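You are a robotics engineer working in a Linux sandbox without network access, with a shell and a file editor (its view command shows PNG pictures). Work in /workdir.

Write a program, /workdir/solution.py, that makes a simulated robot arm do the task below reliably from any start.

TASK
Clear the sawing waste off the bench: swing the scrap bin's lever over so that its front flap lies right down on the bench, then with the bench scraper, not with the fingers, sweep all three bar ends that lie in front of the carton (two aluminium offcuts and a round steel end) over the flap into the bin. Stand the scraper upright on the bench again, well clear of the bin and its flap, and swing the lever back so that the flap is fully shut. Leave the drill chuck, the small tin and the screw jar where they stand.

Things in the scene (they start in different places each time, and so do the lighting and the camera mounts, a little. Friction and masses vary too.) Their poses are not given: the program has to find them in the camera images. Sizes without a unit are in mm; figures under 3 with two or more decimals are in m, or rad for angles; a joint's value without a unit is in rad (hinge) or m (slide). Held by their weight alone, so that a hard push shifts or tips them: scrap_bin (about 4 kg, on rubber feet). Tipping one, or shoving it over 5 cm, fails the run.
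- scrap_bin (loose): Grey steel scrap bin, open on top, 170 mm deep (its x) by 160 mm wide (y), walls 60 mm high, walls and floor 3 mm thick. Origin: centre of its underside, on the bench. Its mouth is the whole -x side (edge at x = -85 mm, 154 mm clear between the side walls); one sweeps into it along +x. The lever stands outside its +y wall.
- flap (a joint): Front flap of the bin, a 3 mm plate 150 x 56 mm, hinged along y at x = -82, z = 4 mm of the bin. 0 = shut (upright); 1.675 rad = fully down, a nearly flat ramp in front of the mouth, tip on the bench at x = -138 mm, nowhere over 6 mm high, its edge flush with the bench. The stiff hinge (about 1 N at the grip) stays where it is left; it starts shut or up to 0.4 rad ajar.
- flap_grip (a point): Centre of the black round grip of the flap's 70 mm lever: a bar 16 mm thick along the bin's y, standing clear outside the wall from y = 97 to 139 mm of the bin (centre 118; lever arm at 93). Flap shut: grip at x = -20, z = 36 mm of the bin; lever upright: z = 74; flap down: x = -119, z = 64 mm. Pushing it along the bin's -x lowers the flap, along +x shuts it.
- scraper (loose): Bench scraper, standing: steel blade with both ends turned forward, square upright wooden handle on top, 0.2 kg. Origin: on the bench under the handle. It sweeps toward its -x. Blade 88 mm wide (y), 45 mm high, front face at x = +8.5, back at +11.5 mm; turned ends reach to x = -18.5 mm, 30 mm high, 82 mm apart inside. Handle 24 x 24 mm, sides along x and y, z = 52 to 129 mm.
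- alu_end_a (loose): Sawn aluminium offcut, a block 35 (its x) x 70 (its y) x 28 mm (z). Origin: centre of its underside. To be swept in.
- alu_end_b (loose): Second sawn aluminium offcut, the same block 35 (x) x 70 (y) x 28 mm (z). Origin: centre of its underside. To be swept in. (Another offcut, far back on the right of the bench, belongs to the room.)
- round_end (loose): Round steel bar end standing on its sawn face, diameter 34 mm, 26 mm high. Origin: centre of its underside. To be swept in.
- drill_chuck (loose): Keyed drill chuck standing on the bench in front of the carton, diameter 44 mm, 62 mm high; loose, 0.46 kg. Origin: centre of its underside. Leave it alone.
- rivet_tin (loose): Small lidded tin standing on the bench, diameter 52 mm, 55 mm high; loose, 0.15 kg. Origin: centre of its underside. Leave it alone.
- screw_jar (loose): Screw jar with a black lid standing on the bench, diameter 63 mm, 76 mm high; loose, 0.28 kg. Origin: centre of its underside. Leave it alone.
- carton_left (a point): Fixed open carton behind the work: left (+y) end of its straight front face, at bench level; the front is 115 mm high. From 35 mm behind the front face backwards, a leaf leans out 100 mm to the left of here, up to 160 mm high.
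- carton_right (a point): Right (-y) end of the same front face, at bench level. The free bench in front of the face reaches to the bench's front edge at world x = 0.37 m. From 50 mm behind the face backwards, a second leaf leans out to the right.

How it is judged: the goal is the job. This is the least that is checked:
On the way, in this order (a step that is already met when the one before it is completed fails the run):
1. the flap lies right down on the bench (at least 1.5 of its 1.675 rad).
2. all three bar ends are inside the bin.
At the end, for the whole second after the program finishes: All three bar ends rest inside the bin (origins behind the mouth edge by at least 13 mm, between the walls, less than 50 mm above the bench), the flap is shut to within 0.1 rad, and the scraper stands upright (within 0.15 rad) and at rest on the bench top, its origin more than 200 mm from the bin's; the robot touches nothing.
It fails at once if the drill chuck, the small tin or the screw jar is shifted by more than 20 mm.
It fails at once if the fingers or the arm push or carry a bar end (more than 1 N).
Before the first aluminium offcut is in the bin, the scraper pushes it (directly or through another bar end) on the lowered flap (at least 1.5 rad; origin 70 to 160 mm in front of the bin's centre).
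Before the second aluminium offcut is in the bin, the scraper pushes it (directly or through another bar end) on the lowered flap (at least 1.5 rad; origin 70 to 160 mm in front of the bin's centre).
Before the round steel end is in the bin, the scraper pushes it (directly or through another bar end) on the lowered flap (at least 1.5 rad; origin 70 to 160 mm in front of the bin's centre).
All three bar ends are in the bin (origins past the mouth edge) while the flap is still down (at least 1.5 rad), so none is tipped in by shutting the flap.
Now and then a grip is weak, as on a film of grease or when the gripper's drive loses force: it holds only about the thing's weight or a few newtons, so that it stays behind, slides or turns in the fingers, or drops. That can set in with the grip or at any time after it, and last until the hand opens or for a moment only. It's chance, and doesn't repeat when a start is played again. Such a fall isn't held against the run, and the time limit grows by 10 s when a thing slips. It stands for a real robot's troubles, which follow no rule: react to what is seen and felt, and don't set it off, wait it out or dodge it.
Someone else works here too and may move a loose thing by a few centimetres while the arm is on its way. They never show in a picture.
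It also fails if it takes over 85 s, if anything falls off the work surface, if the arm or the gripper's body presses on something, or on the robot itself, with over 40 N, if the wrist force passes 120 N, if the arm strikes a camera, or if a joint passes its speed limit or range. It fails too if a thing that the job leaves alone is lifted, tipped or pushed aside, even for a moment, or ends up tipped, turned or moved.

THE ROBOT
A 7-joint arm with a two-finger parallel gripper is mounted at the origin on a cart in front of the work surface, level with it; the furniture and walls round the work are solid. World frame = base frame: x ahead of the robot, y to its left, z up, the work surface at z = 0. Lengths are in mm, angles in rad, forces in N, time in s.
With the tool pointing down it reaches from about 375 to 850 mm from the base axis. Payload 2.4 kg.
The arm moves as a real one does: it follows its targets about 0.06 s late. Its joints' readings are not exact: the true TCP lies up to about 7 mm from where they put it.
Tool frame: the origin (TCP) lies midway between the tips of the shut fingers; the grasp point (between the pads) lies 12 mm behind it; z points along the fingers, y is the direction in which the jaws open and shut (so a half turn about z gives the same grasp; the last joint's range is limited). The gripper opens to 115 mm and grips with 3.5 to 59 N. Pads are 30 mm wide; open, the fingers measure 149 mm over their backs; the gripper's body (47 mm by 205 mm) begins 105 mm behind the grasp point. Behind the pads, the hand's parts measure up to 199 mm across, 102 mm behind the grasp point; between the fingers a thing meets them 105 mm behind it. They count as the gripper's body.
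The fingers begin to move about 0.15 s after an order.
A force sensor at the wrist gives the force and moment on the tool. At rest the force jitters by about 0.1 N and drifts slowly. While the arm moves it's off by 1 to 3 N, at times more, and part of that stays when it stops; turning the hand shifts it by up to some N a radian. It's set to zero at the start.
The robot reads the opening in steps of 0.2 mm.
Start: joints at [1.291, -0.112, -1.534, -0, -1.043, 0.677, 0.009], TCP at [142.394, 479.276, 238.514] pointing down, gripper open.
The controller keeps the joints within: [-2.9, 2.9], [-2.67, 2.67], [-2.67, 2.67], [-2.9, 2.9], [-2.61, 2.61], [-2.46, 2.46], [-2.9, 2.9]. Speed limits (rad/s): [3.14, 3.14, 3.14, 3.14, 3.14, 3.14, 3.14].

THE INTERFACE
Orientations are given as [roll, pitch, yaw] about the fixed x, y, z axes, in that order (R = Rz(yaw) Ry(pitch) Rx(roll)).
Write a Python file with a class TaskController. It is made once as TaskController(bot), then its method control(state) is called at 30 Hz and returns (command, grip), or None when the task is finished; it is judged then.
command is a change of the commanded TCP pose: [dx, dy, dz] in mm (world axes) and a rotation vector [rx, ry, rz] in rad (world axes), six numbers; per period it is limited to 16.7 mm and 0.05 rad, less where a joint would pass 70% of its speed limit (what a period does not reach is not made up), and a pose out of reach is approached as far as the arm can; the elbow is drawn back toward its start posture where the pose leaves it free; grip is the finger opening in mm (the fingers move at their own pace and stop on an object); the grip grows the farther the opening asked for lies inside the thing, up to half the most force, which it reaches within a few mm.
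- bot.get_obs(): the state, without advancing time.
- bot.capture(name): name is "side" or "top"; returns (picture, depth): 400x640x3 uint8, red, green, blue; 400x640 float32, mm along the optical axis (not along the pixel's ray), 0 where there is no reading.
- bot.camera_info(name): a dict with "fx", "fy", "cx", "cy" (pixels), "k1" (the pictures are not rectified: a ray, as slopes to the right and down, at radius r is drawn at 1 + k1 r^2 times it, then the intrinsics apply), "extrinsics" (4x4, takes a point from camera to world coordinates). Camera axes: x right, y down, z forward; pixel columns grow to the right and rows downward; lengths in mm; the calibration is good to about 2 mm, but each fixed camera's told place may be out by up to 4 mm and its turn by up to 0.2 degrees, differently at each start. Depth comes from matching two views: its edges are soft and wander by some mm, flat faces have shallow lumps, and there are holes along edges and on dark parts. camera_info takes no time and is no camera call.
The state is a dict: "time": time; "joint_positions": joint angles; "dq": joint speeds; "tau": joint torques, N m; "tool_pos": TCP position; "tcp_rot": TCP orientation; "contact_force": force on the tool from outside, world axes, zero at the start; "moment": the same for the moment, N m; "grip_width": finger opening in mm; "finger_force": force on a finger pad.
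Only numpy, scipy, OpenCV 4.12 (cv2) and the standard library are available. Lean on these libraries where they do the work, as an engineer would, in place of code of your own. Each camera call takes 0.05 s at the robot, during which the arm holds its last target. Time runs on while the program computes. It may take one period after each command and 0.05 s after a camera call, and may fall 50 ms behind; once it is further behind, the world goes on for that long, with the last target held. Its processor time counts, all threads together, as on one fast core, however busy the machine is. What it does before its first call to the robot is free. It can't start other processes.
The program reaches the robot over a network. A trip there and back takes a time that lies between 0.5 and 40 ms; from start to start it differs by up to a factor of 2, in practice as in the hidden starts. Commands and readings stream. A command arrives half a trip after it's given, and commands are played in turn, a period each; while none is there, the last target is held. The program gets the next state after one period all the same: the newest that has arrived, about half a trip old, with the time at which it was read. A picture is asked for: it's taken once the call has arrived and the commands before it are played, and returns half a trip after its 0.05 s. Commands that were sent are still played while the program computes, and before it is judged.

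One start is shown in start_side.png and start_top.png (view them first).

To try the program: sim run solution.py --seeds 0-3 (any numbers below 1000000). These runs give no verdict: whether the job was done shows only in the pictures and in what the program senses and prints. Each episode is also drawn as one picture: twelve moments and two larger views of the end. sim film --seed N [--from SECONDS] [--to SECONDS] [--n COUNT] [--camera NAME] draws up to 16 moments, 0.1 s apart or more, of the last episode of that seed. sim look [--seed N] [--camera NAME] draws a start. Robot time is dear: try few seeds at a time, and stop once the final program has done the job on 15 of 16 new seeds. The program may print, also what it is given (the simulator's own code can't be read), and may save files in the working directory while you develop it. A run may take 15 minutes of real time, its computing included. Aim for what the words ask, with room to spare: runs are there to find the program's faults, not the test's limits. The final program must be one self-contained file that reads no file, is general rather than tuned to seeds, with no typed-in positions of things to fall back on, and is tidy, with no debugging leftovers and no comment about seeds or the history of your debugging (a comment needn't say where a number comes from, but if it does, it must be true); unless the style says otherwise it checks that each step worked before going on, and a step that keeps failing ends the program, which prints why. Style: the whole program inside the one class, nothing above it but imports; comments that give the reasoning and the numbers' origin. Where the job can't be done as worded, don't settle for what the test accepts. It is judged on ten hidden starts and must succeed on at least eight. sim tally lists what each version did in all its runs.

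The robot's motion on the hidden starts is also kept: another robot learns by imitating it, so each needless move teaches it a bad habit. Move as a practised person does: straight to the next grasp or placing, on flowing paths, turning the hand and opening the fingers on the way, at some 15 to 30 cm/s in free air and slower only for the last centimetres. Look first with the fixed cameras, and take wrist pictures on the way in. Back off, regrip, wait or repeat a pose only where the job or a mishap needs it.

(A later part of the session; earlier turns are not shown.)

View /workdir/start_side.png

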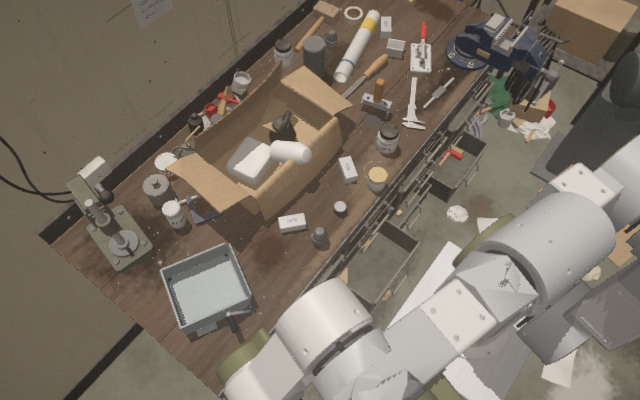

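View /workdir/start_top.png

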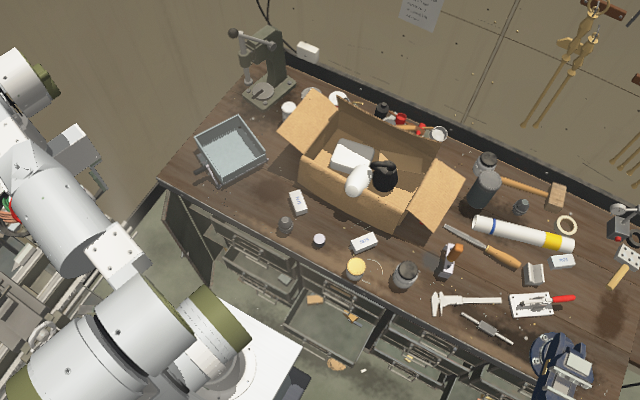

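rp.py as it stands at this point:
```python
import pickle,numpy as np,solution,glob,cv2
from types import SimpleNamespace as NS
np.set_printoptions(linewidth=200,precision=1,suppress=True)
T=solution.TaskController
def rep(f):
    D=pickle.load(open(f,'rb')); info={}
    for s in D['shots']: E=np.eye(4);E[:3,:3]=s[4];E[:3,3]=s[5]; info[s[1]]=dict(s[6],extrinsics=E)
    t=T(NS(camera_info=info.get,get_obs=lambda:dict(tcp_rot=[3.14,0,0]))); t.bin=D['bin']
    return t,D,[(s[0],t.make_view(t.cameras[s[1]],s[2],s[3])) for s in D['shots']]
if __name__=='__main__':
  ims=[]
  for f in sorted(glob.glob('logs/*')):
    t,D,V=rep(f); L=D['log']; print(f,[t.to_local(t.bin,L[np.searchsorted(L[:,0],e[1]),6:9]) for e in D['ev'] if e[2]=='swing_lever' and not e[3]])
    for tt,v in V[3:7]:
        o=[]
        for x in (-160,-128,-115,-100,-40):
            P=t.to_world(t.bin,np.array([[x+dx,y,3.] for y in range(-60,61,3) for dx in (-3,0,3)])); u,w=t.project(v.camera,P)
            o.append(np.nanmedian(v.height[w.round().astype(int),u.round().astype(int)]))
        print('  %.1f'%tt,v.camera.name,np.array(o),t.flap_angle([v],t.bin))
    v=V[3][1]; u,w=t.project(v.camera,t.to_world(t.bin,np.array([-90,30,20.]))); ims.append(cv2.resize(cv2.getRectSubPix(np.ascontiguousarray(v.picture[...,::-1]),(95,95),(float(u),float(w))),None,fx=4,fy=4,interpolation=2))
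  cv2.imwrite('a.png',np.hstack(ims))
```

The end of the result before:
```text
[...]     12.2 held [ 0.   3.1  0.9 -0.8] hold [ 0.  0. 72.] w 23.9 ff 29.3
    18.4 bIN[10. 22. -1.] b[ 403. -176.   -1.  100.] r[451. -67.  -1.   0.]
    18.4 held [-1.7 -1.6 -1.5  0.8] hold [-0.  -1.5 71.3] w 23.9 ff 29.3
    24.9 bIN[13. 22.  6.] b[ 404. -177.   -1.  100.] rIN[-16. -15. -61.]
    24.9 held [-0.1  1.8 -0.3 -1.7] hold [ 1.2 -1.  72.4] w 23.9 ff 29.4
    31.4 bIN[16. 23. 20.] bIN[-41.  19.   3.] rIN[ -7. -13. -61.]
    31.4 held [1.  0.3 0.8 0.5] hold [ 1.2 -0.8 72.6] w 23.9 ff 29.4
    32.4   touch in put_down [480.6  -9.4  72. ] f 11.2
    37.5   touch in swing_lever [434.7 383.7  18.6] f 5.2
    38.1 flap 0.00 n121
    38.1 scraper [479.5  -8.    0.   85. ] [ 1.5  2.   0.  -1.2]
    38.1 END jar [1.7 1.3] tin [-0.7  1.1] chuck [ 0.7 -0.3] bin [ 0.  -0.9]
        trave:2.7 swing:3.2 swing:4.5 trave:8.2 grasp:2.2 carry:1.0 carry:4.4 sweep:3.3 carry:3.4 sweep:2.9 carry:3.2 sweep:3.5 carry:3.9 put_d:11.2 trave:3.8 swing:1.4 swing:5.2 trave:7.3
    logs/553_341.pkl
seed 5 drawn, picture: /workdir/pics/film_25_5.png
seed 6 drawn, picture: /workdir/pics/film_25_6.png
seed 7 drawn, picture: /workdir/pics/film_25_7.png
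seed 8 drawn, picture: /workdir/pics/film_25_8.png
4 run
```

```bash
cd /workdir; sim tally; python3 - <<'E'
from rp import *
t,D,V=rep('logs/566_335.pkl')
for tt,v in V:
    p,n=t.fit([v],'chuck',D['bys']['chuck']); print('%.1f'%tt,v.camera.name,(p-D['bys']['chuck'])[:2],round(n))
E
python3 pl.py logs/566_335.pkl
```

View /workdir/a.png

```text
version 1, cap.py: 2 runs, on seeds 0-1; peak wrist force 1 N, highest fall 0 mm, largest shift of a thing to be left alone 0 mm
version 2, cap.py: 10 runs, on seeds 2-11; peak wrist force 1 N, highest fall 0 mm, largest shift of a thing to be left alone 0 mm
version 3, mv.py: 1 runs, on seeds 0; peak wrist force 2 N, highest fall 0 mm, largest shift of a thing to be left alone 0 mm
version 4, dev.py: 1 runs, on seeds 0; peak wrist force 8 N, highest fall 0 mm, largest shift of a thing to be left alone 0 mm
version 5, probe.py: 1 runs, on seeds 0; peak wrist force 8 N, highest fall 0 mm, largest shift of a thing to be left alone 0 mm
version 6, probe.py: 1 runs, on seeds 0; peak wrist force 2 N, highest fall 0 mm, largest shift of a thing to be left alone 0 mm
version 7, probe.py: 1 runs, on seeds 0; peak wrist force 9 N, highest fall 0 mm, largest shift of a thing to be left alone 0 mm
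version 8, dev.py: 4 runs, on seeds 1-4; peak wrist force 14 N, highest fall 0 mm, largest shift of a thing to be left alone 0 mm
version 9, dev.py: 4 runs, on seeds 5-8; peak wrist force 14 N, highest fall 0 mm, largest shift of a thing to be left alone 0 mm
The program as it stands hasn't run.
Traceback (most recent call last):
  File "<stdin>", line 2, in <module>
  File "/workdir/rp.py", line 8, in rep
    t=T(NS(camera_info=info.get,get_obs=lambda:dict(tcp_rot=[3.14,0,0]))); t.bin=D['bin']
  File "/workdir/solution.py", line 80, in __init__
    self.heights = deque([self.state["tool_pos"][2]] * 3, maxlen=3)
                          ~~~~~~~~~~^^^^^^^^^^^^
KeyError: 'tool_pos'
```

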